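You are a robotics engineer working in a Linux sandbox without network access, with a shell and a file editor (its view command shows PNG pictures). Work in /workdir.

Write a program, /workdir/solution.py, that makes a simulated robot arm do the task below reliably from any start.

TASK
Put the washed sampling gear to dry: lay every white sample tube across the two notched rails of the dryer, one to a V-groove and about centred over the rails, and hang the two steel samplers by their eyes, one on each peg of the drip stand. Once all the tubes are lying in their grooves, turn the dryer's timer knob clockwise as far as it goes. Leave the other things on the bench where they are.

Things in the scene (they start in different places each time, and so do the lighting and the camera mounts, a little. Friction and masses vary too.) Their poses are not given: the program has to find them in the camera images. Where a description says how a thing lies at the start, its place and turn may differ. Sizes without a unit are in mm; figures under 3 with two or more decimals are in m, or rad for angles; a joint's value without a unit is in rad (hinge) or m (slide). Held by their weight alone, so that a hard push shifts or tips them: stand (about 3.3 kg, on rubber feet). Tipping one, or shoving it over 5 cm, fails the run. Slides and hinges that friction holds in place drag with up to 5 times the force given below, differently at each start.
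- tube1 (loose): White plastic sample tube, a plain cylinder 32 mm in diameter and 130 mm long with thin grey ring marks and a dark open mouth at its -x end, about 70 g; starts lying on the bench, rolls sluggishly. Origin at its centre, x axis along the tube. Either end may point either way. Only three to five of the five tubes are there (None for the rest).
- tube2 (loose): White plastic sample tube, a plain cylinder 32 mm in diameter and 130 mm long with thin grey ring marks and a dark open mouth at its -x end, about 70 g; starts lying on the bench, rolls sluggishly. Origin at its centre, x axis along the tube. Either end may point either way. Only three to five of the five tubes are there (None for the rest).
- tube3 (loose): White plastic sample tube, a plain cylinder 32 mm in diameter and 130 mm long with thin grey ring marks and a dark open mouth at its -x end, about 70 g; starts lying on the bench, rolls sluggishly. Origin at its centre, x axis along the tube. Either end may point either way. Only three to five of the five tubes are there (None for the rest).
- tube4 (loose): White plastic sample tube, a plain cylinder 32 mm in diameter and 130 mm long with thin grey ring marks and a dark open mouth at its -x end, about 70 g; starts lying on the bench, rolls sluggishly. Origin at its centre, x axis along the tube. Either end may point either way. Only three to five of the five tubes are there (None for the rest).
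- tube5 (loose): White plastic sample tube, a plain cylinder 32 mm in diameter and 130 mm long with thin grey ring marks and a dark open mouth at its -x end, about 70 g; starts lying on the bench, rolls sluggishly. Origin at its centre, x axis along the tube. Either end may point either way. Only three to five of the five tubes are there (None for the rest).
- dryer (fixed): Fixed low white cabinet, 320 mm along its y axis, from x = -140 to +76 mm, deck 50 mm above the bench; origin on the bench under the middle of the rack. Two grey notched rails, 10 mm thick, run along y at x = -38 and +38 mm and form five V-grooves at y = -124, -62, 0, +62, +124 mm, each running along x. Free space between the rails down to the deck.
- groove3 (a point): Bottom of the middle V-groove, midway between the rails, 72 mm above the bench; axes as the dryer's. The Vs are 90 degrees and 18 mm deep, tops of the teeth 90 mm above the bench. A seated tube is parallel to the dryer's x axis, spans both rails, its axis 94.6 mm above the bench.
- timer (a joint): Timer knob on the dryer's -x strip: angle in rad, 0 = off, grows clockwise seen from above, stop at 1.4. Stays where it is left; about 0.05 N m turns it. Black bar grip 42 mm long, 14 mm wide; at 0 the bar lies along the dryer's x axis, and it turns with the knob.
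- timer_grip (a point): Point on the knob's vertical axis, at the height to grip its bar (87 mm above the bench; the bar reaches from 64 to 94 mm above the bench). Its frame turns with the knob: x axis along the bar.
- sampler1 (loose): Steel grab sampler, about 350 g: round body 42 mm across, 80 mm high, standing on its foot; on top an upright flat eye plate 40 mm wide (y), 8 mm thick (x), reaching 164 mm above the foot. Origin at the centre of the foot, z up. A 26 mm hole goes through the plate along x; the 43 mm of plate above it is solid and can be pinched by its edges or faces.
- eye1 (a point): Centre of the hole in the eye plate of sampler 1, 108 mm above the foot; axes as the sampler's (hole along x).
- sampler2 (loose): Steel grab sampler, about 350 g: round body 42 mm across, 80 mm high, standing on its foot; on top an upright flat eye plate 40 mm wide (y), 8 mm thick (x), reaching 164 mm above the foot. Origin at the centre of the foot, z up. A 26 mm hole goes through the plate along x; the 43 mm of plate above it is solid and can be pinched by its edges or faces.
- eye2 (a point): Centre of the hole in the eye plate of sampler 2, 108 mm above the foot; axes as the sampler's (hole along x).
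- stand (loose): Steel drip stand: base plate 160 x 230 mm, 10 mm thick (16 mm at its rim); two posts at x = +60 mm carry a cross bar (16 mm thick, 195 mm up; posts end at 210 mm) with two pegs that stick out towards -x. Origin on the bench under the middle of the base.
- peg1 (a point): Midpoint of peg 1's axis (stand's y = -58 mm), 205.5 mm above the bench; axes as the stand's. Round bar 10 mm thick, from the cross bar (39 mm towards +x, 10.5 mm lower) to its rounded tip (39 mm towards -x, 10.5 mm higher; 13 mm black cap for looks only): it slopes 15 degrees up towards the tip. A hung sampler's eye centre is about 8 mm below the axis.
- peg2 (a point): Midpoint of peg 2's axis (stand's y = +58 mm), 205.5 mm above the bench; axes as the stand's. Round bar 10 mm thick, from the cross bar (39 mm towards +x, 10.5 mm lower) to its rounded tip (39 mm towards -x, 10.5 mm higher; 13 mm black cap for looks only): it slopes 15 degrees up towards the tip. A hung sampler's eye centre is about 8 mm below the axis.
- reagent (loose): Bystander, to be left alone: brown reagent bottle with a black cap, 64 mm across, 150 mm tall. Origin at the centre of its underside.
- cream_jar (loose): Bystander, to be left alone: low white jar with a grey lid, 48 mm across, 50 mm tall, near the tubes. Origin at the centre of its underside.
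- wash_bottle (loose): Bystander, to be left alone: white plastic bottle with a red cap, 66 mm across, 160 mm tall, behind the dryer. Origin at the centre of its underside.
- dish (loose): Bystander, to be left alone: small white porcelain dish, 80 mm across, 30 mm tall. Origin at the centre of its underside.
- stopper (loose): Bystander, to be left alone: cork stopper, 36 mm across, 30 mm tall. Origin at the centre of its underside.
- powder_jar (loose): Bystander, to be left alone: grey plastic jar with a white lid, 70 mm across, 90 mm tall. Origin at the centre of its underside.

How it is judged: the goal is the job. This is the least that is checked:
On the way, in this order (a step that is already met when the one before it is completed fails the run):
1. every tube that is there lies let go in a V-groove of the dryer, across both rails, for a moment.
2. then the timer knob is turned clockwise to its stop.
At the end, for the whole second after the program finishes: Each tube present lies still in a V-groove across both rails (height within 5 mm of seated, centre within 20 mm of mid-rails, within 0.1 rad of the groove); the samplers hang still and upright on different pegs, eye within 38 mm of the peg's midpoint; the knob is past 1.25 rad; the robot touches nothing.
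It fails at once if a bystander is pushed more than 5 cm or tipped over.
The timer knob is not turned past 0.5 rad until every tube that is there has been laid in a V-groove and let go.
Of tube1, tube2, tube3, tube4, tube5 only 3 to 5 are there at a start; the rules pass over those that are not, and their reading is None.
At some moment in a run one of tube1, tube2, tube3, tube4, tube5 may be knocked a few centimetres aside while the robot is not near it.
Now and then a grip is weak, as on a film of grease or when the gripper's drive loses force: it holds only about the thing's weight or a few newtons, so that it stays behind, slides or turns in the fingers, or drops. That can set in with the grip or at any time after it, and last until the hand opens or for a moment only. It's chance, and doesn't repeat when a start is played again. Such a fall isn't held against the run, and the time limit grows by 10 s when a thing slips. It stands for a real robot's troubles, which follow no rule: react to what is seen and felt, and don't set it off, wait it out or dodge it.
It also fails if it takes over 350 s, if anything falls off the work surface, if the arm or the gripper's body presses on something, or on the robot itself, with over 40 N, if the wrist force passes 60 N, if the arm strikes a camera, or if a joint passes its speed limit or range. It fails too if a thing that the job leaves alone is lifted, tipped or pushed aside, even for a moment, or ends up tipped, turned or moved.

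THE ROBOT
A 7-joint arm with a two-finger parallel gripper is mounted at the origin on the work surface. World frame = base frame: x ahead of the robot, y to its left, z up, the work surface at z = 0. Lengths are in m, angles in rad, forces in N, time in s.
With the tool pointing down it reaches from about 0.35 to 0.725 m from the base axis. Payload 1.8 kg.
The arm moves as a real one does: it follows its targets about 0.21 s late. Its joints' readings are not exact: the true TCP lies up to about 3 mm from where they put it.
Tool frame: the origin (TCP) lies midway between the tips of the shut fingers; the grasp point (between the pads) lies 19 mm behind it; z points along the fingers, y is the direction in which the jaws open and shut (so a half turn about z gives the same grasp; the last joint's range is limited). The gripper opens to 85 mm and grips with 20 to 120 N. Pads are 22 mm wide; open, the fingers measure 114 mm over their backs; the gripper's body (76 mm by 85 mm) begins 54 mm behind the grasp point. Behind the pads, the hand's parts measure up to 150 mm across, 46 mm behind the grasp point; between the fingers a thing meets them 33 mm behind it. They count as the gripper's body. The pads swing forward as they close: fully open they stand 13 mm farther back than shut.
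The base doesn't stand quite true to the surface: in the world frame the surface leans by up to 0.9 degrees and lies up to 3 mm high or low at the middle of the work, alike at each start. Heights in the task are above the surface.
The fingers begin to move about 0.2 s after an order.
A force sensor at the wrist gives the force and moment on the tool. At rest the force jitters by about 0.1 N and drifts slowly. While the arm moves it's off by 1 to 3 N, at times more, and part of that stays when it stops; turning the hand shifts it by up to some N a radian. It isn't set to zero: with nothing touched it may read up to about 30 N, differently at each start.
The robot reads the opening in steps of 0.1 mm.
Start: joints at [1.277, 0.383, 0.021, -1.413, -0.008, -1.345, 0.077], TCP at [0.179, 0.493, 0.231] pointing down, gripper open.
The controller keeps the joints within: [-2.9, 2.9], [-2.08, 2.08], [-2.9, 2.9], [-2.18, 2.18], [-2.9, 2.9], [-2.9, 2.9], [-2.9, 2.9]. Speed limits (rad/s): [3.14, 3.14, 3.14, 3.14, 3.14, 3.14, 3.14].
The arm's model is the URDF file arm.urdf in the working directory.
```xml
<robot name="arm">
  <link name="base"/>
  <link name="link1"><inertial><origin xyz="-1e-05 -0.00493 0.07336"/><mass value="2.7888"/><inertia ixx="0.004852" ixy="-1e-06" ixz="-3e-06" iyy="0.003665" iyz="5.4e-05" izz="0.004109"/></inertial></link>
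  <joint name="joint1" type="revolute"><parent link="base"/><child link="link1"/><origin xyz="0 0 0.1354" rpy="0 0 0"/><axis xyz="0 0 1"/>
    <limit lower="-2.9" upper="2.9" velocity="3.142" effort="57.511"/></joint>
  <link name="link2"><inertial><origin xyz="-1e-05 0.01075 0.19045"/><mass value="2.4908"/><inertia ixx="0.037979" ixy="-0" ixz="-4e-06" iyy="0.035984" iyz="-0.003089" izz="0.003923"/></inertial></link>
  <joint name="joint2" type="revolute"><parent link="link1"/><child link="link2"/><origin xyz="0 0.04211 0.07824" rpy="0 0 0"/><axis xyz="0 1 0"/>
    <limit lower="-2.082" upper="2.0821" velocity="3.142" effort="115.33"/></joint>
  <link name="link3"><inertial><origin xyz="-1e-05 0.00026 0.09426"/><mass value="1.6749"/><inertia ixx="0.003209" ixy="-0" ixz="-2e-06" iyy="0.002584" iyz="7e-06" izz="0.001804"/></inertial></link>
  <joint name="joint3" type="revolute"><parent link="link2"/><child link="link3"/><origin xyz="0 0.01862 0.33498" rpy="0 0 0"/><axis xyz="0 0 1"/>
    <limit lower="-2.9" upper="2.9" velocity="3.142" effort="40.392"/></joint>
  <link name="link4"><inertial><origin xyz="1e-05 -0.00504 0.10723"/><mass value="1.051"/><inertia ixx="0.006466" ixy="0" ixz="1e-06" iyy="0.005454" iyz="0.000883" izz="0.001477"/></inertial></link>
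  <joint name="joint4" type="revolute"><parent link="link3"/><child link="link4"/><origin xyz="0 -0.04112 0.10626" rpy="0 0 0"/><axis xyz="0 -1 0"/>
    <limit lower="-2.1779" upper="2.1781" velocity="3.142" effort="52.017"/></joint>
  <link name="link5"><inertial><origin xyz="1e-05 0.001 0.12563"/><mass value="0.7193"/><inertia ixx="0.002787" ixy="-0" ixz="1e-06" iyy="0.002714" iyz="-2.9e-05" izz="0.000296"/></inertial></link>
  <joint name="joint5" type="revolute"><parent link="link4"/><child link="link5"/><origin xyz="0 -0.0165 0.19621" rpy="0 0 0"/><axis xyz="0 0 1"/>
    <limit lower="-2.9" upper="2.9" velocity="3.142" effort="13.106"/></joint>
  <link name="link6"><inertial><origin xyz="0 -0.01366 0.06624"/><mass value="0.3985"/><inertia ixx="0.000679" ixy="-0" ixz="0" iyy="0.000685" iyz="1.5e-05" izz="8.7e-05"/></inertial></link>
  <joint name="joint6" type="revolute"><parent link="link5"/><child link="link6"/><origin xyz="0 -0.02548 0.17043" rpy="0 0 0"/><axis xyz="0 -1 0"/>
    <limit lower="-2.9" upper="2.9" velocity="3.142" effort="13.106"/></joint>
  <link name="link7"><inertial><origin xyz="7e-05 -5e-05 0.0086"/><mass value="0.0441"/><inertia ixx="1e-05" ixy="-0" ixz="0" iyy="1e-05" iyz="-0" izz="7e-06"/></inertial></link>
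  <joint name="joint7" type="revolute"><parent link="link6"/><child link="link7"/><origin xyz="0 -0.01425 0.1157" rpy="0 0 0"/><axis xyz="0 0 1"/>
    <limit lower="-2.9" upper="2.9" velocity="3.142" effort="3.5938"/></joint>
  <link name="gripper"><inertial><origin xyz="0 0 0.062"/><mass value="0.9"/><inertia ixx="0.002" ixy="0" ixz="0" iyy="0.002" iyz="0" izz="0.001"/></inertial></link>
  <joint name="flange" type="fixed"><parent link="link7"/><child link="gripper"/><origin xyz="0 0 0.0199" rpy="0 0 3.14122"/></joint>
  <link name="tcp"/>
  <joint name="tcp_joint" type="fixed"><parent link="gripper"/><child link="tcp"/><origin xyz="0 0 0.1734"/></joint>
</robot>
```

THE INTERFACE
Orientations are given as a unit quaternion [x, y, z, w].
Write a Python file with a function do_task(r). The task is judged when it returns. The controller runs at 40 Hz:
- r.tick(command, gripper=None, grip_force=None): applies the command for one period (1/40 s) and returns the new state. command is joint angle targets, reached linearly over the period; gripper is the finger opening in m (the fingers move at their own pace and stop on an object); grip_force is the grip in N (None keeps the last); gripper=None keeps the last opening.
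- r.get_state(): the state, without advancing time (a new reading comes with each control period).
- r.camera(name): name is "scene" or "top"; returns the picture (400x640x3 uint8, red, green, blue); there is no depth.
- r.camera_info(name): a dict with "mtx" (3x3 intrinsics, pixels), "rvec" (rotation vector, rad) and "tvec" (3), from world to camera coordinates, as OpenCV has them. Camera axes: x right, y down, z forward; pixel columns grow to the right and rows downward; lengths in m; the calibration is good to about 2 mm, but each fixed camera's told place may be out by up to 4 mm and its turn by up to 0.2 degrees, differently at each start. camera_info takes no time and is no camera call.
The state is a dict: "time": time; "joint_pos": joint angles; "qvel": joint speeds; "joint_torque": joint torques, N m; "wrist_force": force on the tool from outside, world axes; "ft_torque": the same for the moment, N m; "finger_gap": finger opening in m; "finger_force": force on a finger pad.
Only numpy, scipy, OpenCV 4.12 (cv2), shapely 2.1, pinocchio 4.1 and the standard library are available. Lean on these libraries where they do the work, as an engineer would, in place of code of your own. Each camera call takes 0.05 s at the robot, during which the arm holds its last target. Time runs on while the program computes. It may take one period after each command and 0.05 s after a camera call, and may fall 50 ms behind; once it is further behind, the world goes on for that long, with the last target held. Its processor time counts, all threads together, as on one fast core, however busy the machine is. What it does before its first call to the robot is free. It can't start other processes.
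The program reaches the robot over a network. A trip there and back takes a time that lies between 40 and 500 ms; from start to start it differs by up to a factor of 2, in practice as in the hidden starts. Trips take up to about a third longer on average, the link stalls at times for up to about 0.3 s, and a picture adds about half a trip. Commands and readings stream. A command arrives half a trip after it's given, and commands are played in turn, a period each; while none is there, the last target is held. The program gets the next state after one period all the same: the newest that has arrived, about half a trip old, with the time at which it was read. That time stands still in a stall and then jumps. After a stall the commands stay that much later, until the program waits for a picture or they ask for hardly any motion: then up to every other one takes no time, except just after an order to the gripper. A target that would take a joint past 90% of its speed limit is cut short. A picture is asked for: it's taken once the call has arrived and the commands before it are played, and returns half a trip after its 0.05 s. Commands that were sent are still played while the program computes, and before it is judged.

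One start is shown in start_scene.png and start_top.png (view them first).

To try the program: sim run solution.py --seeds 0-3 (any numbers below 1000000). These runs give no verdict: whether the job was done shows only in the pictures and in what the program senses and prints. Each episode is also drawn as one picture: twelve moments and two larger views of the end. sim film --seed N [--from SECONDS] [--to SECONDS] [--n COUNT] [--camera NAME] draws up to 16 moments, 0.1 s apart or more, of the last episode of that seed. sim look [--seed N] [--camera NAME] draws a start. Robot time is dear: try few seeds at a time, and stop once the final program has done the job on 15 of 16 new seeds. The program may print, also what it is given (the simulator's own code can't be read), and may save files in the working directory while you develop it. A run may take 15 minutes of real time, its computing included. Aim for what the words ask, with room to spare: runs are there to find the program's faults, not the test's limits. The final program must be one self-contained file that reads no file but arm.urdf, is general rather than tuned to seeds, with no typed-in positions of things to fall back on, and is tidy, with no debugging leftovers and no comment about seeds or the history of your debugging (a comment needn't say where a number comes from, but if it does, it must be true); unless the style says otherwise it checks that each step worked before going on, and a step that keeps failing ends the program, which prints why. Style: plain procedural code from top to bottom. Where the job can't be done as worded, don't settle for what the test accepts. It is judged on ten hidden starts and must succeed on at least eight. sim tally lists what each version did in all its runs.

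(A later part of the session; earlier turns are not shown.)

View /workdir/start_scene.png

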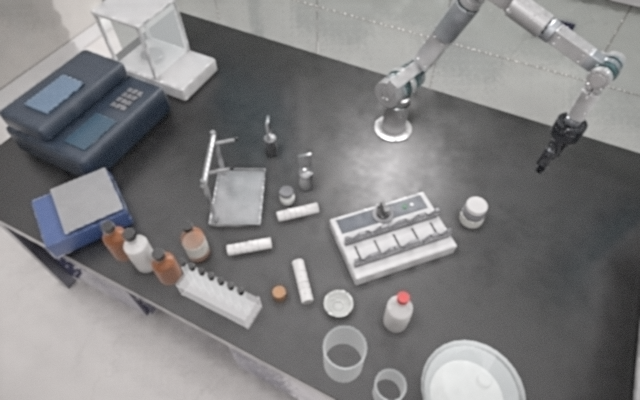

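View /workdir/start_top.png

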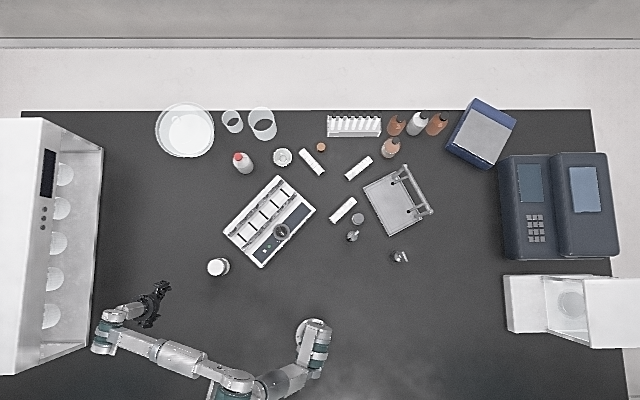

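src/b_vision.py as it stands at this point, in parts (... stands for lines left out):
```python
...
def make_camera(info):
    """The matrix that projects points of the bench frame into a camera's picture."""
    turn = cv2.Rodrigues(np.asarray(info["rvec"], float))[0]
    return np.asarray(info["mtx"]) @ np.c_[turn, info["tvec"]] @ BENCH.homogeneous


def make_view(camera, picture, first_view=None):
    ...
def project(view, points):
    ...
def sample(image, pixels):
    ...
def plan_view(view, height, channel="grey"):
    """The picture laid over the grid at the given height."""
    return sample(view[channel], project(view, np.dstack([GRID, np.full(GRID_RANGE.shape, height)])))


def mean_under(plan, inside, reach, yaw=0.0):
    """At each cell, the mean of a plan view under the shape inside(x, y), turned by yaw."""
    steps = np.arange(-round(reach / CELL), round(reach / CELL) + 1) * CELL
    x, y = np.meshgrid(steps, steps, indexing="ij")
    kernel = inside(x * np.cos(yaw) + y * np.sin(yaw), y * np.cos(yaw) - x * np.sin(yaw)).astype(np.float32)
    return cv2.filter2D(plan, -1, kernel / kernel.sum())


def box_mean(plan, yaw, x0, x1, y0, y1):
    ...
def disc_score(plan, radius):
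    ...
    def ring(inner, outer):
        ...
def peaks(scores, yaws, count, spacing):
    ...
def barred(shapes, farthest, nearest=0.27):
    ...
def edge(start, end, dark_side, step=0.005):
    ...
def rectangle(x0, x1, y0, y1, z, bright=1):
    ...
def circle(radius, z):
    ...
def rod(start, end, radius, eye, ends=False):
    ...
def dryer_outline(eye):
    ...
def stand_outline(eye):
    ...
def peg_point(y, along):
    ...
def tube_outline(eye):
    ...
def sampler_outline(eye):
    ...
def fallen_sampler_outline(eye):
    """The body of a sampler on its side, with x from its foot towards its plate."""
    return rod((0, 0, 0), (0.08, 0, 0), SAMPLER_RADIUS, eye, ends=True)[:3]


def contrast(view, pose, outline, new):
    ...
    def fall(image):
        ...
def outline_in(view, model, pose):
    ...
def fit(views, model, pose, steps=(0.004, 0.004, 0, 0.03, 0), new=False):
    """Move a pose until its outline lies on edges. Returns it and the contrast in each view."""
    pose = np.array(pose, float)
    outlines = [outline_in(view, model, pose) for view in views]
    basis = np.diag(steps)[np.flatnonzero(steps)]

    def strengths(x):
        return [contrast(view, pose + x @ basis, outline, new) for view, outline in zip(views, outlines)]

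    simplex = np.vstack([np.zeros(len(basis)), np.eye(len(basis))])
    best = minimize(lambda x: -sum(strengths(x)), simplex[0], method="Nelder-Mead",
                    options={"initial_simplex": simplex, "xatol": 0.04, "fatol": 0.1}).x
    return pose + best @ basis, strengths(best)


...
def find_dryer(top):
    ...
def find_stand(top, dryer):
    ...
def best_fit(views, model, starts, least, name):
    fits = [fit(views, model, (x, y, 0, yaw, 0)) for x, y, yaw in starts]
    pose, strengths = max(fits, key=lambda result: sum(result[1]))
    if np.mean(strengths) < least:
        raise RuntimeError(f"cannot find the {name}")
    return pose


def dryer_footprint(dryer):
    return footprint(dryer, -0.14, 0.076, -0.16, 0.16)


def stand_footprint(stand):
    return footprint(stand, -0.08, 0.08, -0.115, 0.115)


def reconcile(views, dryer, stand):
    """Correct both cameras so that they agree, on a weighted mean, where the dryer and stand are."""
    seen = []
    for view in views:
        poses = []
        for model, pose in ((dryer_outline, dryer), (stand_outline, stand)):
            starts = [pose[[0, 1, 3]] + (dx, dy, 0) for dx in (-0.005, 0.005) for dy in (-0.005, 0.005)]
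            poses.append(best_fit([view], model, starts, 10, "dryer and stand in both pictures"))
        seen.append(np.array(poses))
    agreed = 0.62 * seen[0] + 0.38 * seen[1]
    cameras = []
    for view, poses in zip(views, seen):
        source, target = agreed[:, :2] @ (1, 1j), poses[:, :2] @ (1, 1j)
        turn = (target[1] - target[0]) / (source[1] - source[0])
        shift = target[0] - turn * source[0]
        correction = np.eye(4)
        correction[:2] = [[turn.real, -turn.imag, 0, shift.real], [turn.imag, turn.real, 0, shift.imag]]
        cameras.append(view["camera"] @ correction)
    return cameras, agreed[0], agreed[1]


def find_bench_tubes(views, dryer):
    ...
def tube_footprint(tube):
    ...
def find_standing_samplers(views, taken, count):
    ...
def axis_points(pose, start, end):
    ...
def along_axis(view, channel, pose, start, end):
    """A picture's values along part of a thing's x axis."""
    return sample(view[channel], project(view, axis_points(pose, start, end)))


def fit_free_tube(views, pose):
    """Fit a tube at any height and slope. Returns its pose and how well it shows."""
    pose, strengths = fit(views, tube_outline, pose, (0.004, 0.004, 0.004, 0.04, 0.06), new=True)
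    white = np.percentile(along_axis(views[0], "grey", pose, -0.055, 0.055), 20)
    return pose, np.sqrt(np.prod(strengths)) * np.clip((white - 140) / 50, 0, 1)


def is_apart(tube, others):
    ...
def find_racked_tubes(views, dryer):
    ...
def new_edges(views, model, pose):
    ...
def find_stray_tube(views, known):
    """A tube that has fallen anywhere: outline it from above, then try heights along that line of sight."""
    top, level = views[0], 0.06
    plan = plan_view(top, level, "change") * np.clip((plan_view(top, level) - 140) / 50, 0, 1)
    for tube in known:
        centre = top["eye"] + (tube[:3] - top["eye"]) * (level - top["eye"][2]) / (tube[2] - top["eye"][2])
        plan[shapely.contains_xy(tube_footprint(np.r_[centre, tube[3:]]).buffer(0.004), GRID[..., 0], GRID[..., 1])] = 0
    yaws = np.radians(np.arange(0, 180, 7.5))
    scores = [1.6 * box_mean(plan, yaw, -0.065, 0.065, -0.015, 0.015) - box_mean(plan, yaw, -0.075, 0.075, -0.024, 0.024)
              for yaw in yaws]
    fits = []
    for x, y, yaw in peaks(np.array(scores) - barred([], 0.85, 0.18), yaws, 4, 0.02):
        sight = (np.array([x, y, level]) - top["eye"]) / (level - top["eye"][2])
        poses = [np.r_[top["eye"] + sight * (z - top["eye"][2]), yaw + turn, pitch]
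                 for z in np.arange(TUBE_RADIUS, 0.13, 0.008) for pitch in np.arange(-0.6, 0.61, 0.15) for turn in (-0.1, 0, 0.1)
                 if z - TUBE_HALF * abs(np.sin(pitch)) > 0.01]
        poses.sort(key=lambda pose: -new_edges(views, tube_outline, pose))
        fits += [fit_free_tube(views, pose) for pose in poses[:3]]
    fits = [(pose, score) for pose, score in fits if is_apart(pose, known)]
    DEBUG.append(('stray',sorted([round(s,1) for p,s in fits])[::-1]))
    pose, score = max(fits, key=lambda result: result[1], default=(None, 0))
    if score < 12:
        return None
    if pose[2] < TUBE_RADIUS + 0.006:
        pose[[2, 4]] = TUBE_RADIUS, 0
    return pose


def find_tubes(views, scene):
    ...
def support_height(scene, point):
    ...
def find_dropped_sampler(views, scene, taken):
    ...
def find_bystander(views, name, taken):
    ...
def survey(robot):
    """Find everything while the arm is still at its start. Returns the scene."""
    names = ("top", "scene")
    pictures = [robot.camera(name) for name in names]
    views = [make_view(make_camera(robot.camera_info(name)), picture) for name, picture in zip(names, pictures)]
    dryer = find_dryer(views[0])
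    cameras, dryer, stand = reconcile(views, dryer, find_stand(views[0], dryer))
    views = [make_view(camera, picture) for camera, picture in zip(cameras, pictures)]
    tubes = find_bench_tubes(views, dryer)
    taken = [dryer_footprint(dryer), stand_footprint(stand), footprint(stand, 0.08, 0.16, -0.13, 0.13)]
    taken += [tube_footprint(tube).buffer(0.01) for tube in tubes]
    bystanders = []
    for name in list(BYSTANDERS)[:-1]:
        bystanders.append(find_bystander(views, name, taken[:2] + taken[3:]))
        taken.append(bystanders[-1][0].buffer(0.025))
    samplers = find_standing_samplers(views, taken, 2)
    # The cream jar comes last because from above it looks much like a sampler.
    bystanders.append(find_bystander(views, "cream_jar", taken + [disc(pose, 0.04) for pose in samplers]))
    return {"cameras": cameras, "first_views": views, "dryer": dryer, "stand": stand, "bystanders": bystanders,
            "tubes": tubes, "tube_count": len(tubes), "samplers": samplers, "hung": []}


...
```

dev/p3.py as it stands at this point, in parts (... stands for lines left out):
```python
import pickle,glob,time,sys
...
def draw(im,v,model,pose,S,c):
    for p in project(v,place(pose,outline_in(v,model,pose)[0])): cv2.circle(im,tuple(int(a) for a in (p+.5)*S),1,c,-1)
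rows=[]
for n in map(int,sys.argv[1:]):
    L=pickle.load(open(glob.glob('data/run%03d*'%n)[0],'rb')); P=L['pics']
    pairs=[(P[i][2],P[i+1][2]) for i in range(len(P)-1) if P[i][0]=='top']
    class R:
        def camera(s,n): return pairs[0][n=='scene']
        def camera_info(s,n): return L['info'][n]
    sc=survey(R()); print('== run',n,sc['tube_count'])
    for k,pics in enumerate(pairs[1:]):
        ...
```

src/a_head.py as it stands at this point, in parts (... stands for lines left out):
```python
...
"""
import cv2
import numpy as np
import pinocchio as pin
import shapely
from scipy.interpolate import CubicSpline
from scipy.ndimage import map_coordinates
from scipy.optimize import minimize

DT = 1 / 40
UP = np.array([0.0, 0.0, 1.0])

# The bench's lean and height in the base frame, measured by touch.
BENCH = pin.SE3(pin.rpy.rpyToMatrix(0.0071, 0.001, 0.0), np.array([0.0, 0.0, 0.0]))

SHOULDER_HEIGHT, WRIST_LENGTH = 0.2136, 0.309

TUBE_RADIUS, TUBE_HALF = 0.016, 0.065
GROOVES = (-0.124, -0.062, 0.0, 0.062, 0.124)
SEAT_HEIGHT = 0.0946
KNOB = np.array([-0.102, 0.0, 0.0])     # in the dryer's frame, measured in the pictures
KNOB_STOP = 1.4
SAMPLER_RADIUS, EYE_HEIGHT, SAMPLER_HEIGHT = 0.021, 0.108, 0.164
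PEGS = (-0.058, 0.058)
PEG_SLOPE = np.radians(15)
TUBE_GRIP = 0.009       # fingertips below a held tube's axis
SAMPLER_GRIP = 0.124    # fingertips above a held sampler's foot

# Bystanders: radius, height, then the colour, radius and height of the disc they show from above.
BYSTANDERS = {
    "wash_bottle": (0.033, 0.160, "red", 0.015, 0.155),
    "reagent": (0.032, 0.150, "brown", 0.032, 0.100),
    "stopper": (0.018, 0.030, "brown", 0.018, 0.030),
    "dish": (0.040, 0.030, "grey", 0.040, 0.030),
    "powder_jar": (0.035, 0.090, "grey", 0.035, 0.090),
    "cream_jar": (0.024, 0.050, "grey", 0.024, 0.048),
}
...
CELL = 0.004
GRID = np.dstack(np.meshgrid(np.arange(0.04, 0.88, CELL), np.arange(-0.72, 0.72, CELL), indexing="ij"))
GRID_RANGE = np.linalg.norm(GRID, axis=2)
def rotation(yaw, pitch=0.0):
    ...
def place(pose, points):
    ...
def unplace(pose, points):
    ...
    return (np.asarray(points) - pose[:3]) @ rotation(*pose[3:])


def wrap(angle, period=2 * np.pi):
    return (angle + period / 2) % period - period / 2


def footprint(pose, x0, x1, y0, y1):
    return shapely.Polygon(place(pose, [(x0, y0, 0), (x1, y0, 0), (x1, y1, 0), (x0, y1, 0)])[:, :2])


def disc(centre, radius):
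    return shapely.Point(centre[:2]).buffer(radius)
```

```bash
cd /workdir; cat > src/b_vision.py <<'E'
# ---------------------------------------------------------------- pictures

def make_camera(info):
    """The matrix that projects points of the bench frame into a camera's picture."""
    turn = cv2.Rodrigues(np.asarray(info["rvec"], float))[0]
    return np.asarray(info["mtx"]) @ np.c_[turn, info["tvec"]] @ BENCH.homogeneous


def make_view(camera, picture, empty=None):
    """A picture's channels with its camera. `empty` is the same view without tubes and samplers."""
    red, green, blue = cv2.split(picture.astype(np.float32))
    grey = (red + green + blue) / 3
    return {"camera": camera, "eye": -np.linalg.solve(camera[:, :3], camera[:, 3]),
            "grey": grey, "soft": cv2.GaussianBlur(grey, (0, 0), 0.7), "empty": empty,
            "red": np.maximum(red - 2 * green + blue, 0),
            "brown": np.clip(np.minimum(red - blue, 3 * (green - blue)), 0, 30)}


def project(view, points):
    pixels = points @ view["camera"][:, :3].T + view["camera"][:, 3]
    return pixels[..., :2] / pixels[..., 2:]


def sample(image, pixels):
    return map_coordinates(image, [pixels[..., 1], pixels[..., 0]], order=1, mode="nearest")


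def along_axis(view, channel, pose, start, end):
    """A picture's values along part of a thing's x axis."""
    return sample(view[channel], project(view, axis_points(pose, start, end)))


def silhouettes(view, tubes, samplers):
    """A mask of the pixels covered by the given tubes and upright samplers, and a margin around them."""
    mask = np.zeros(view["grey"].shape, np.uint8)
    boxes = [place(tube, corners(-0.07, 0.07, -0.021, 0.021, -0.018, 0.018)) for tube in tubes]
    boxes += [place(pose, corners(-0.026, 0.026, -0.026, 0.026, 0, SAMPLER_HEIGHT + 0.004)) for pose in samplers]
    for box in boxes:
        cv2.fillConvexPoly(mask, cv2.convexHull(project(view, box).round().astype(np.int32)), 1)
    return mask


def unexplained(views, tubes, samplers):
    """The views with the given things painted out and with a channel for what else is new."""
    rest = []
    for view in views:
        soft = np.where(silhouettes(view, tubes, samplers), view["empty"], view["soft"])
        rest.append({**view, "change": np.minimum(np.abs(soft - view["empty"]), 40)})
    return rest


# ---------------------------------------------------------------- coarse search on the grid

def plan_view(view, height, channel="grey"):
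    """The picture laid over the grid at the given height."""
    return sample(view[channel], project(view, np.dstack([GRID, np.full(GRID_RANGE.shape, height)])))


def mean_under(plan, inside, reach, yaw=0.0):
    """At each cell, the mean of a plan view under the shape inside(x, y), turned by yaw."""
    steps = np.arange(-round(reach / CELL), round(reach / CELL) + 1) * CELL
    x, y = np.meshgrid(steps, steps, indexing="ij")
    kernel = inside(x * np.cos(yaw) + y * np.sin(yaw), y * np.cos(yaw) - x * np.sin(yaw)).astype(np.float32)
    return cv2.filter2D(plan, -1, kernel / kernel.sum())


def box_mean(plan, yaw, x0, x1, y0, y1):
    reach = np.hypot(max(-x0, x1), max(-y0, y1))
    return mean_under(plan, lambda x, y: (x0 <= x) & (x <= x1) & (y0 <= y) & (y <= y1), reach, yaw)


def disc_score(plan, radius):
    """How much brighter the rim of a disc is than the ring around it, and how uneven that rim is."""
    def ring(inner, outer):
        return lambda x, y: (inner <= np.hypot(x, y)) & (np.hypot(x, y) <= outer)

    rim, reach = ring(radius - 0.008, radius - 0.001), radius + 0.01
    mean = mean_under(plan, rim, reach)
    spread = np.sqrt(np.maximum(mean_under(plan * plan, rim, reach) - mean * mean, 0))
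    return mean - mean_under(plan, ring(radius + 0.003, reach), reach), spread


def covered(shapes):
    return shapely.contains_xy(shapely.union_all(shapes), GRID[..., 0], GRID[..., 1])


def peaks(scores, yaws, count, spacing, taken=(), reach=(0.27, 0.75)):
    """The best (x, y, yaw) in score maps, one map per yaw, within reach and off the taken shapes."""
    best, which = np.max(scores, axis=0), np.argmax(scores, axis=0)
    best[covered(taken) | (GRID_RANGE < reach[0]) | (GRID_RANGE > reach[1])] = -np.inf
    found = []
    for _ in range(count):
        cell = np.unravel_index(best.argmax(), best.shape)
        found.append((*GRID[cell], yaws[which[cell]]))
        best[np.linalg.norm(GRID - GRID[cell], axis=2) < spacing] = -np.inf
    return found


# ---------------------------------------------------------------- fitting outlines
# An outline is a list of (points, tangents, directions from bright to dark) in a thing's own
# frame. It depends on where the camera's eye is in that frame.

def edge(start, end, dark_side, step=0.005):
    start, end = np.asarray(start, float), np.asarray(end, float)
    count = max(2, int(np.linalg.norm(end - start) / step))
    points = start + np.outer((np.arange(count) + 0.5) / count, end - start)
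    return [(points, np.tile(end - start, (count, 1)), np.tile(dark_side, (count, 1)))]


def rectangle(x0, x1, y0, y1, z, bright=1):
    return (edge((x0, y0, z), (x1, y0, z), (0, -bright, 0)) + edge((x0, y1, z), (x1, y1, z), (0, bright, 0))
            + edge((x0, y0, z), (x0, y1, z), (-bright, 0, 0)) + edge((x1, y0, z), (x1, y1, z), (bright, 0, 0)))


def arc(centre, first, second, angles):
    outward = np.outer(np.cos(angles), first) + np.outer(np.sin(angles), second)
    return [(centre + outward, np.outer(np.cos(angles), second) - np.outer(np.sin(angles), first), outward)]


def rod(start, end, radius, eye):
    """The two sides of a cylinder, then its two ends."""
    start, end = np.asarray(start, float), np.asarray(end, float)
    axis = (end - start) / np.linalg.norm(end - start)
    side = np.cross(axis, eye - start)
    side *= radius / np.linalg.norm(side)
    bulge = np.cross(side, axis) * np.sign(axis @ (eye - start))
    outline = edge(start + side, end + side, side) + edge(start - side, end - side, -side)
    for centre, sign in ((start, -1), (end, 1)):
        points, tangents, _ = arc(centre, side, -sign * bulge, np.arccos(np.linspace(-0.8, 0.8, 6)))[0]
        outline.append((points, tangents, np.tile(sign * axis, (6, 1))))
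    return outline


def dryer_outline(eye):
    """The dark panel, the slots under the grooves and the far edges of the deck."""
    outline = rectangle(-0.131, -0.077, -0.145, 0.145, 0.05, bright=-1)
    for y in GROOVES:
        outline += rectangle(-0.025, 0.025, y - 0.003, y + 0.003, 0.05, bright=-1)[:2]
    deck = rectangle(-0.14, 0.076, -0.16, 0.16, 0.05)
    return outline + [side for side in deck if side[2][0] @ (eye - side[0][0]) < 0]


def stand_outline(eye):
    outline = rectangle(-0.08, 0.08, -0.115, 0.115, 0.016)
    outline += rod((0.06, -0.09, 0.195), (0.06, 0.09, 0.195), 0.008, eye)[:2]
    for y in PEGS:
        outline += rod(peg_point(y, 0.028), peg_point(y, -0.028), PEG_RADIUS, eye)[:2]
    return outline


def tube_outline(eye):
    return rod((-TUBE_HALF, 0, 0), (TUBE_HALF, 0, 0), TUBE_RADIUS, eye)


def sampler_outline(eye):
    """The shoulder, the plate's top (counted twice) and its edges, which hardly show from above."""
    outline = arc(0.079 * UP, (0.02, 0, 0), (0, 0.02, 0), np.radians(np.arange(0, 360, 15)))
    outline += 2 * rectangle(-0.004, 0.004, -0.02, 0.02, SAMPLER_HEIGHT)
    step = 0.02 if np.hypot(eye[0], eye[1]) < eye[2] / 2 else 0.008
    for y in (-0.02, 0.02):
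        outline += edge((0, y, 0.1), (0, y, SAMPLER_HEIGHT), (0, y, 0), step)
    return outline


def fallen_sampler_outline(eye):
    """The body of a sampler on its side, with x from its foot towards its plate."""
    return rod((0, 0, 0), (0.08, 0, 0), SAMPLER_RADIUS, eye)[:3]


def outline_in(view, model, pose):
    return [np.vstack(part) for part in zip(*model(unplace(pose, view["eye"])))]


def contrast(view, pose, outline, new=False):
    """The mean fall in brightness across an outline or, if `new`, how much more edge it has than the empty view."""
    points, tangents, dark = outline
    at, along, darker = project(view, place(pose, [points, points + 1e-3 * tangents, points + 1e-3 * dark]))
    across = (along - at)[:, ::-1] * (1, -1)
    across *= (np.sign(np.sum(across * (darker - at), axis=1)) / np.linalg.norm(across, axis=1))[:, None]

    def fall(image):
        inside, outside = sample(image, np.array([at - across, at + across]))
        return 80 * np.tanh((inside - outside) / 80)

    if new:
        return np.mean(np.maximum(np.abs(fall(view["soft"])) - np.abs(fall(view["empty"])), 0))
    return np.mean(fall(view["soft"]))


def fit(views, model, pose, steps=(0.004, 0.004, 0, 0.03, 0), new=False):
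    """Move a pose until its outline lies on edges. Returns it and the contrast in each view."""
    pose = np.array(pose, float)
    outlines = [outline_in(view, model, pose) for view in views]
    basis = np.diag(steps)[np.flatnonzero(steps)]

    def strengths(x):
        return [contrast(view, pose + x @ basis, outline, new) for view, outline in zip(views, outlines)]

    simplex = np.vstack([np.zeros(len(basis)), np.eye(len(basis))])
    best = minimize(lambda x: -sum(strengths(x)), simplex[0], method="Nelder-Mead",
                    options={"initial_simplex": simplex, "xatol": 0.05, "fatol": 0.15}).x
    return pose + best @ basis, strengths(best)


def most_new_edges(views, model, poses, count):
    """Of poses that lie close together, those whose outlines have the most new edges under them."""
    outlines = [outline_in(view, model, poses[len(poses) // 2]) for view in views]
    return sorted(poses, key=lambda pose: -sum(contrast(view, pose, outline, True)
                                               for view, outline in zip(views, outlines)))[:count]


def fit_furniture(view, model, starts, least, name):
    pose, strengths = max((fit([view], model, (x, y, 0, yaw, 0)) for x, y, yaw in starts), key=lambda result: result[1])
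    if strengths[0] < least:
        raise RuntimeError(f"cannot find the {name}")
    return pose


# ---------------------------------------------------------------- finding the dryer, stand and bystanders

def find_dryer(top):
    plan = plan_view(top, 0.05)
    yaws = np.radians(np.arange(0, 360, 5))
    scores = []
    for yaw in yaws:
        deck = box_mean(plan, yaw, -0.075, 0.076, -0.16, 0.16)
        panel = box_mean(plan, yaw, -0.128, -0.08, -0.145, 0.145)
        border = box_mean(plan, yaw, -0.14, -0.132, -0.16, 0.16)
        scores.append(np.minimum(deck, border + 30) + deck - 2 * panel)
    return fit_furniture(top, dryer_outline, peaks(scores, yaws, 5, 0.008), 25, "dryer")


def find_stand(top, dryer):
    base, bar = plan_view(top, 0.016), plan_view(top, 0.195)
    yaws = np.radians(np.arange(0, 360, 4))
    scores = [3 * (box_mean(base, yaw, -0.08, 0.08, -0.115, 0.115) - box_mean(base, yaw, -0.095, 0.095, -0.13, 0.13))
              + 2 * (box_mean(bar, yaw, 0.052, 0.068, -0.1, 0.1) - box_mean(bar, yaw, 0.042, 0.078, -0.1, 0.1))
              for yaw in yaws]
    starts = peaks(scores, yaws, 5, 0.008, [dryer_footprint(dryer).buffer(0.07)])
    return fit_furniture(top, stand_outline, starts, 22, "drip stand")


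def reconcile(views, dryer, stand):
    """Correct both cameras so that they agree, on a weighted mean, where the dryer and stand are."""
    shifts = [(dx, dy, 0) for dx in (-0.005, 0.005) for dy in (-0.005, 0.005)]
    seen = [np.array([fit_furniture(view, model, pose[[0, 1, 3]] + shifts, 10, "dryer and stand in both pictures")
                      for model, pose in ((dryer_outline, dryer), (stand_outline, stand))]) for view in views]
    agreed = 0.62 * seen[0] + 0.38 * seen[1]
    cameras = []
    for view, poses in zip(views, seen):
        source, target = agreed[:, :2] @ (1, 1j), poses[:, :2] @ (1, 1j)
        turn = (target[1] - target[0]) / (source[1] - source[0])
        shift = target[0] - turn * source[0]
        correction = np.eye(4)
        correction[:2] = [[turn.real, -turn.imag, 0, shift.real], [turn.imag, turn.real, 0, shift.imag]]
        cameras.append(view["camera"] @ correction)
    return cameras, agreed[0], agreed[1]


def find_bystander(views, name, taken):
    """A bystander as an obstacle."""
    radius, height, channel, disc_radius, disc_height = BYSTANDERS[name]
    score = 0
    for view, weight in zip(views, (1, 0.5)):
        brighter, spread = disc_score(plan_view(view, disc_height, channel), disc_radius)
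        score += weight * (brighter - 0.5 * spread)
    return disc(peaks([score], [0], 1, 0, taken, (0.27, 0.85))[0], radius), 0, height


# ---------------------------------------------------------------- finding tubes

def whiteness(top, tube):
    return np.percentile(along_axis(top, "grey", tube, -0.055, 0.055), 20)


def is_apart(tube, others):
    """Whether a tube is not just another fit of one of the others."""
    points = axis_points(tube, -0.04, 0.04)
    return all(cdist(points, axis_points(other, -0.06, 0.06)).min(axis=1).mean() > 0.02 for other in others)


def find_bench_tubes(views, dryer):
    plan = plan_view(views[0], TUBE_RADIUS)
    yaws = np.radians(np.arange(0, 180, 7.5))
    scores = []
    for yaw in yaws:
        body = box_mean(plan, yaw, -0.063, 0.063, -0.013, 0.013)
        sides = [box_mean(plan, yaw, -0.06, 0.06, y - 0.004, y + 0.004) for y in (-0.022, 0.022)]
        ends = [box_mean(plan, yaw, x - 0.004, x + 0.004, -0.013, 0.013) for x in (-0.072, 0.072)]
        scores.append(body - 0.35 * sum(sides) - 0.15 * sum(ends))
    tubes = []
    for x, y, yaw in peaks(scores, yaws, 14, 0.036, [dryer_footprint(dryer).buffer(0.012)], (0.2, 0.8)):
        start = np.array([x, y, TUBE_RADIUS, yaw, 0])
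        if is_apart(start, tubes):
            pose, strengths = fit(views, tube_outline, start)
            if strengths[0] > 52 and whiteness(views[0], pose) > 140 and is_apart(pose, tubes):
                tubes.append(pose)
    return tubes


def fit_free_tube(views, pose):
    """Fit a tube at any height and slope. Returns its pose and how well it shows."""
    pose, strengths = fit(views, tube_outline, pose, (0.004, 0.004, 0.004, 0.04, 0.06), new=True)
    return pose, np.sqrt(np.prod(strengths)) * np.clip((whiteness(views[0], pose) - 130) / 40, 0, 1)


def find_racked_tubes(views, dryer):
    tubes = []
    for y in GROOVES:
        seats = [np.r_[place(dryer, (x, y, SEAT_HEIGHT)), dryer[3], 0] for x in np.arange(-0.032, 0.033, 0.004)]
        pose, score = fit_free_tube(views, most_new_edges(views, tube_outline, seats, 1)[0])
        DEBUG.append(('rack',unplace(dryer,pose[:3]),wrap(pose[3]-dryer[3],np.pi),pose[4],score))
        if score > 15 and is_apart(pose, tubes):
            tubes.append(pose)
    return tubes


def find_stray_tube(views, known, samplers):
    """A tube that has fallen anywhere: outline it from above, then try heights along that line of sight."""
    top, level = unexplained(views, known, samplers)[0], 0.06
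    plan = plan_view(top, level, "change") * np.clip((plan_view(top, level) - 130) / 40, 0, 1)
    yaws = np.radians(np.arange(0, 180, 7.5))
    scores = [1.6 * box_mean(plan, yaw, -0.065, 0.065, -0.015, 0.015) - box_mean(plan, yaw, -0.075, 0.075, -0.024, 0.024)
              for yaw in yaws]
    fits = []
    for x, y, yaw in peaks(scores, yaws, 3, 0.02, reach=(0.2, 0.85)):
        sight = (np.array([x, y, level]) - top["eye"]) / (level - top["eye"][2])
        poses = [np.r_[top["eye"] + sight * (z - top["eye"][2]), yaw + turn, pitch]
                 for z in np.arange(TUBE_RADIUS, 0.13, 0.008) for pitch in np.arange(-0.6, 0.61, 0.15)
                 for turn in (-0.1, 0, 0.1) if z - TUBE_HALF * abs(np.sin(pitch)) > 0.01]
        fits += [fit_free_tube(views, pose) for pose in most_new_edges(views, tube_outline, poses, 3)]
    pose, score = max((result for result in fits if is_apart(result[0], known)), key=lambda result: result[1], default=(None, 0))
    DEBUG.append(('stray',[score]))
    if score < 15:
        return None
    if pose[2] < TUBE_RADIUS + 0.006:
        pose[[2, 4]] = TUBE_RADIUS, 0
    return pose


def find_tubes(views, scene):
    tubes = find_bench_tubes(views, scene["dryer"]) + find_racked_tubes(views, scene["dryer"])
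    while len(tubes) < scene["tube_count"]:
        stray = find_stray_tube(views, tubes, scene["standing"] + list(scene["hung"].values()))
        if stray is None:
            break
        tubes.append(stray)
    return tubes


# ---------------------------------------------------------------- finding samplers

def fit_standing_sampler(views, x, y, z, yaw, new=False):
    """Fit an upright sampler from a rough pose. Returns its pose and how well it shows."""
    fits = [fit(views, sampler_outline, (x, y, z, yaw + turn, 0), (0.003, 0.003, 0, 0.25, 0), new) for turn in (-0.5, 0, 0.5)]
    return max(((pose, np.dot(strengths, (1, 0.6))) for pose, strengths in fits), key=lambda result: result[1])


def standing_scores(views, channel, yaws):
    """Score maps for a bright shoulder below the bright top of an eye plate."""
    scores = np.zeros((len(yaws), *GRID_RANGE.shape))
    for view in views:
        scores += np.minimum(disc_score(plan_view(view, 0.079, channel), 0.02)[0], 60)
        plan = plan_view(view, SAMPLER_HEIGHT, channel)
        for score, yaw in zip(scores, yaws):
            top = box_mean(plan, yaw, -0.004, 0.004, -0.02, 0.02)
            score += np.minimum(2 * (top - box_mean(plan, yaw, -0.011, 0.011, -0.026, 0.026)), 70)
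    return scores


def find_standing_samplers(views, taken):
    yaws = np.radians(np.arange(0, 180, 15))
    starts = peaks(standing_scores(views, "grey", yaws), yaws, 8, 0.03, taken)
    fits = sorted((fit_standing_sampler(views, x, y, 0, yaw) for x, y, yaw in starts), key=lambda result: -result[1])
    DEBUG.append(fits)
    first = fits[0][0]
    return [first, next(pose for pose, _ in fits if np.linalg.norm(pose[:2] - first[:2]) > 0.04)]


def support_height(scene, x, y):
    return 0.01 if shapely.contains_xy(stand_footprint(scene["stand"]), x, y) else 0.0


def fit_fallen_sampler(views, scene, x, y, yaw):
    """Fit a sampler on its side from its body's rough centre. Returns its pose and how well it shows."""
    start = np.r_[x - 0.04 * np.cos(yaw), y - 0.04 * np.sin(yaw), SAMPLER_RADIUS + support_height(scene, x, y), yaw, 0]
    pose, strengths = fit(views, fallen_sampler_outline, start, (0.004, 0.004, 0, 0.08, 0), new=True)
    body, plate = (max(along_axis(view, "change", pose, *span).mean() for view in views) for span in ((0.01, 0.07), (0.085, 0.16)))
    # A plate that lies flat is as wide as the body, but has the dark eye in it.
    middle, eye = (along_axis(views[0], "grey", pose, at - 0.005, at + 0.005).mean() for at in (0.056, EYE_HEIGHT))
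    backwards = np.clip((0.7 * eye - middle) / 30, 0, 1) * (middle < 70)
    return pose, np.dot(strengths, (1, 0.6)) * min(body / 25, 1) * min(plate / 25, 1) * (1 - backwards)


def find_dropped_sampler(views, scene):
    """The sampler that is not accounted for. Returns its pose and whether it has fallen over."""
    views = unexplained(views, scene["tubes"], scene["standing"] + list(scene["hung"].values()))
    taken, reach = [dryer_footprint(scene["dryer"])], (0.25, 0.82)
    plan = plan_view(views[0], 0.025, "change")
    yaws = np.radians(np.arange(0, 360, 7.5))
    scores = [2 * box_mean(plan, yaw, -0.04, 0.04, -0.02, 0.02) - 1.2 * box_mean(plan, yaw, -0.052, 0.04, -0.03, 0.03)
              + 0.5 * box_mean(plan, yaw, 0.04, 0.122, -0.005, 0.005) for yaw in yaws]
    fallen = [fit_fallen_sampler(views, scene, x + shift * np.cos(yaw), y + shift * np.sin(yaw), yaw + turn)
              for x, y, yaw in peaks(scores, yaws, 8, 0.016, taken, reach) for shift, turn in ((0, 0), (0.084, np.pi))]
    yaws = np.radians(np.arange(0, 180, 15))
    standing = [fit_standing_sampler(views, x, y, support_height(scene, x, y), yaw, new=True)
                for x, y, yaw in peaks(standing_scores(views, "change", yaws), yaws, 5, 0.012, taken, reach)]
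    fallen, standing = (max(fits, key=lambda result: result[1]) for fits in (fallen, standing))
    DEBUG.append(('sam',fallen,standing))
    if max(fallen[1], standing[1]) < 20:
        raise RuntimeError("cannot find the dropped sampler")
    return (fallen[0], True) if fallen[1] > 0.7 * standing[1] else (standing[0], False)


def survey(robot):
    """Find everything while the arm is still at its start. Returns the scene."""
    pictures = [robot.camera(name) for name in CAMERAS]
    views = [make_view(make_camera(robot.camera_info(name)), picture) for name, picture in zip(CAMERAS, pictures)]
    dryer = find_dryer(views[0])
    cameras, dryer, stand = reconcile(views, dryer, find_stand(views[0], dryer))
    views = [make_view(camera, picture) for camera, picture in zip(cameras, pictures)]
    tubes = find_bench_tubes(views, dryer)
    if not 3 <= len(tubes) <= 5:
        raise RuntimeError(f"found {len(tubes)} tubes where there should be three to five")
    taken = [dryer_footprint(dryer), stand_footprint(stand)] + [tube_footprint(tube).buffer(0.01) for tube in tubes]
    bystanders = []
    for name in BYSTANDERS:
        if name != "cream_jar":
            bystanders.append(find_bystander(views, name, taken))
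            taken.append(bystanders[-1][0].buffer(0.025))
    # From above, the stand's bar hides the strip behind it, and the cream jar looks much like a sampler.
    taken.append(footprint(stand, 0.08, 0.16, -0.13, 0.13))
    samplers = find_standing_samplers(views, taken)
    bystanders.append(find_bystander(views, "cream_jar", taken + [disc(pose, 0.04) for pose in samplers]))
    empties = [cv2.inpaint(view["soft"].round().astype(np.uint8), silhouettes(view, tubes, samplers), 3, cv2.INPAINT_TELEA)
               .astype(np.float32) for view in views]
    return {"cameras": cameras, "empties": empties, "views": views, "dryer": dryer, "stand": stand,
            "bystanders": bystanders, "tubes": tubes, "tube_count": len(tubes), "standing": samplers, "hung": {}}


DEBUG=[]
E
python3 - <<'E'
s=open('/workdir/src/a_head.py').read()
s=s.replace('''def footprint(''','''def corners(x0, x1, y0, y1, z0, z1):
    return np.array([(x, y, z) for x in (x0, x1) for y in (y0, y1) for z in (z0, z1)])


def axis_points(pose, start, end):
    return place(pose, np.outer(np.linspace(start, end, 14), (1, 0, 0)))


def footprint(''')
s+='''def dryer_footprint(dryer):
    return footprint(dryer, -0.14, 0.076, -0.16, 0.16)


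def stand_footprint(stand):
    return footprint(stand, -0.08, 0.08, -0.115, 0.115)


def tube_footprint(tube):
    return footprint(tube, -TUBE_HALF, TUBE_HALF, -TUBE_RADIUS, TUBE_RADIUS)


def peg_point(y, along):
    """A point on a peg's axis in the stand's frame, `along` x from its midpoint towards the bar."""
    return np.array([0.021 + along, y, 0.2055 - along * np.tan(PEG_SLOPE)])


'''
s=s.replace("PEG_SLOPE = np.radians(15)","PEG_RADIUS, PEG_SLOPE = 0.005, np.radians(15)").replace("DT = 1 / 40","DT = 1 / 40\nCAMERAS = (\"top\", \"scene\")").replace("import minimize\n","import minimize\nfrom scipy.spatial.distance import cdist\n")
open('/workdir/src/a_head.py','w').write(s)
s=open('/workdir/dev/p3.py').read()
i=s.index("    for k,pics in enumerate"); 
s=s[:i]+'''    first=sc['standing']
    for k,pics in enumerate(pairs[1:]):
        views=[make_view(c,p,f) for c,p,f in zip(sc['cameras'],pics,sc['empties'])]
        DEBUG.clear(); t0=time.process_time(); tubes=find_tubes(views,sc); sc['tubes']=tubes
        print(k,len(tubes),[round(d[4]) for d in DEBUG if d[0]=='rack'],[d[1][:4] for d in DEBUG if d[0]=='stray'],round(time.process_time()-t0,1))
        for d in DEBUG:
            if d[0]=='rack' and d[4]>12 and k==len(pairs)-2: print('      ',d[1:])
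        if n in (1,2,3,4) and k<2:
            if k==0: sc['standing']=first[1:]; print('   still',fit_standing_sampler(views,*first[1][:4])[1],'gone',fit_standing_sampler(views,*first[0][:4])[1])
            else:
                sc['standing']=[] if sm[0][1] else [sm[0][0]]
                if sm[0][1]: sc['tubes']=tubes+[np.r_[place(sm[0][0],(x,y,0)),sm[0][0][3:]] for x in (.06,.1) for y in(-.006,.006)]
            t0=time.process_time()
            try: res=find_dropped_sampler(views,sc)
            except RuntimeError as e: print(e); res=(first[0],False)
            print('   ',DEBUG[-1],round(time.process_time()-t0,1)); sm=(sm if k else [])+[res]
    if n==0: continue
'''+s[s.index("    ims=[]"):]
open('/workdir/dev/p3.py','w').write(s)
E
OMP_NUM_THREADS=1 python3 dev/p3.py 0 1 2 3 4
```

View /workdir/pics/m.png

```text
== run 0 3
0 3 [0, 0, 0, 0, 0] [] 1.5
1 3 [31, 2, 0, 0, 0] [] 1.9
2 3 [34, 34, 3, 0, 0] [] 2.0
3 3 [34, 36, 35, 0, 0] [] 2.0
4 3 [34, 36, 35, 0, 0] [] 2.3
       (array([ 0.001, -0.123,  0.095]), -0.02257281887716367, 0.017562808155787875, 33.87339)
       (array([ 0.003, -0.062,  0.097]), 0.03824982400883714, -0.1653469784895029, 35.779575)
       (array([ 0.001, -0.002,  0.099]), -0.003511602321031093, -0.0477159061882189, 34.878803)
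== run 1 5
0 5 [0, 0, 0, 0, 0] [] 1.6
   still 55.191403961181635 gone 4.4932856321334835
    ('sam', (array([ 0.446, -0.371,  0.021,  1.735,  0.   ]), 10.43027891934103), (array([ 0.431, -0.306,  0.   ,  1.821,  0.   ]), 69.44072799682617)) 3.3
1 5 [0, 0, 0, 0, 0] [] 1.5
    ('sam', (array([ 0.603, -0.39 ,  0.021,  6.39 ,  0.   ]), 49.813853414740514), (array([ 0.633, -0.362,  0.   ,  1.755,  0.   ]), 29.754649543762206)) 3.3
2 5 [0, 0, 0, 0, 0] [] 1.6
3 5 [0, 0, 0, 0, 0] [[19.759497]] 4.1
4 5 [0, 0, 0, 0, 0] [[18.81655]] 3.8
5 5 [0, 0, 0, 0, 0] [[19.440567], [33.645256]] 6.8
== run 2 4
0 4 [0, 0, 0, 0, 0] [] 1.5
   still 54.31126022338867 gone 0.6802405476570129
    ('sam', (array([ 0.317, -0.441,  0.021,  3.76 ,  0.   ]), 42.01049919128418), (array([ 0.298, -0.425,  0.   ,  2.405,  0.   ]), 37.46975402832031)) 3.6
1 4 [0, 0, 0, 0, 0] [] 1.8
    ('sam', (array([ 0.327, -0.423,  0.031,  6.554,  0.   ]), 40.862076256028104), (array([ 0.435, -0.363,  0.   ,  1.986,  0.   ]), 39.83930854797363)) 3.5
2 4 [0, 0, 0, 0, 0] [] 1.8
3 4 [0, 0, 0, 0, 23] [] 1.8
4 4 [0, 0, 0, 0, 23] [] 1.8
5 4 [0, 0, 0, 0, 23] [] 1.8
       (array([-0.011,  0.124,  0.099]), -0.00888611919682436, 0.02885754300084831, 22.977308)
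== run 3 5
0 5 [0, 0, 0, 0, 0] [] 1.7
   still 5.320334815979004 gone 1.2560943126678468
    ('sam', (array([ 0.51 , -0.282,  0.021,  6.232,  0.   ]), 72.38850936889648), (array([ 0.555, -0.247,  0.   ,  1.532,  0.   ]), 43.888380432128905)) 3.3
1 5 [0, 0, 0, 0, 0] [] 1.6
    ('sam', (array([ 0.508, -0.463,  0.031,  2.107,  0.   ]), 34.86601190567016), (array([ 0.477, -0.258,  0.   , -0.031,  0.   ]), 34.63855323791504)) 3.1
2 5 [0, 0, 0, 0, 0] [] 1.6
3 5 [0, 0, 0, 25, 0] [] 1.9
4 5 [0, 33, 5, 23, 0] [] 2.1
5 5 [0, 33, 0, 25, 0] [] 1.9
       (array([ 0.016, -0.062,  0.096]), 0.00500136435226306, -0.05478959930093294, 33.000336)
       (array([-0.056,  0.061,  0.094]), -0.09540347157691897, 0.521878378020276, 25.24953)
== run 4 3
0 3 [0, 0, 0, 0, 0] [] 1.6
   still 64.17125930786133 gone 16.089743232727052
    ('sam', (array([ 0.323, -0.334,  0.021,  1.809,  0.   ]), 72.98723907470703), (array([ 0.316, -0.309,  0.   ,  0.919,  0.   ]), 45.58812847137451)) 3.3
1 3 [0, 0, 0, 0, 0] [] 1.6
    ('sam', (array([ 0.29 , -0.397,  0.021,  1.681,  0.   ]), 14.11669470538433), (array([ 0.287, -0.359,  0.   ,  1.781,  0.   ]), 72.75805969238282)) 3.0
2 3 [0, 0, 0, 0, 0] [] 1.7
3 3 [0, 0, 0, 0, 0] [[20.833565]] 4.1
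4 3 [0, 9, 0, 0, 0] [[33.569435]] 3.9
5 3 [0, 10, 0, 0, 0] [[33.455647]] 4.1
```

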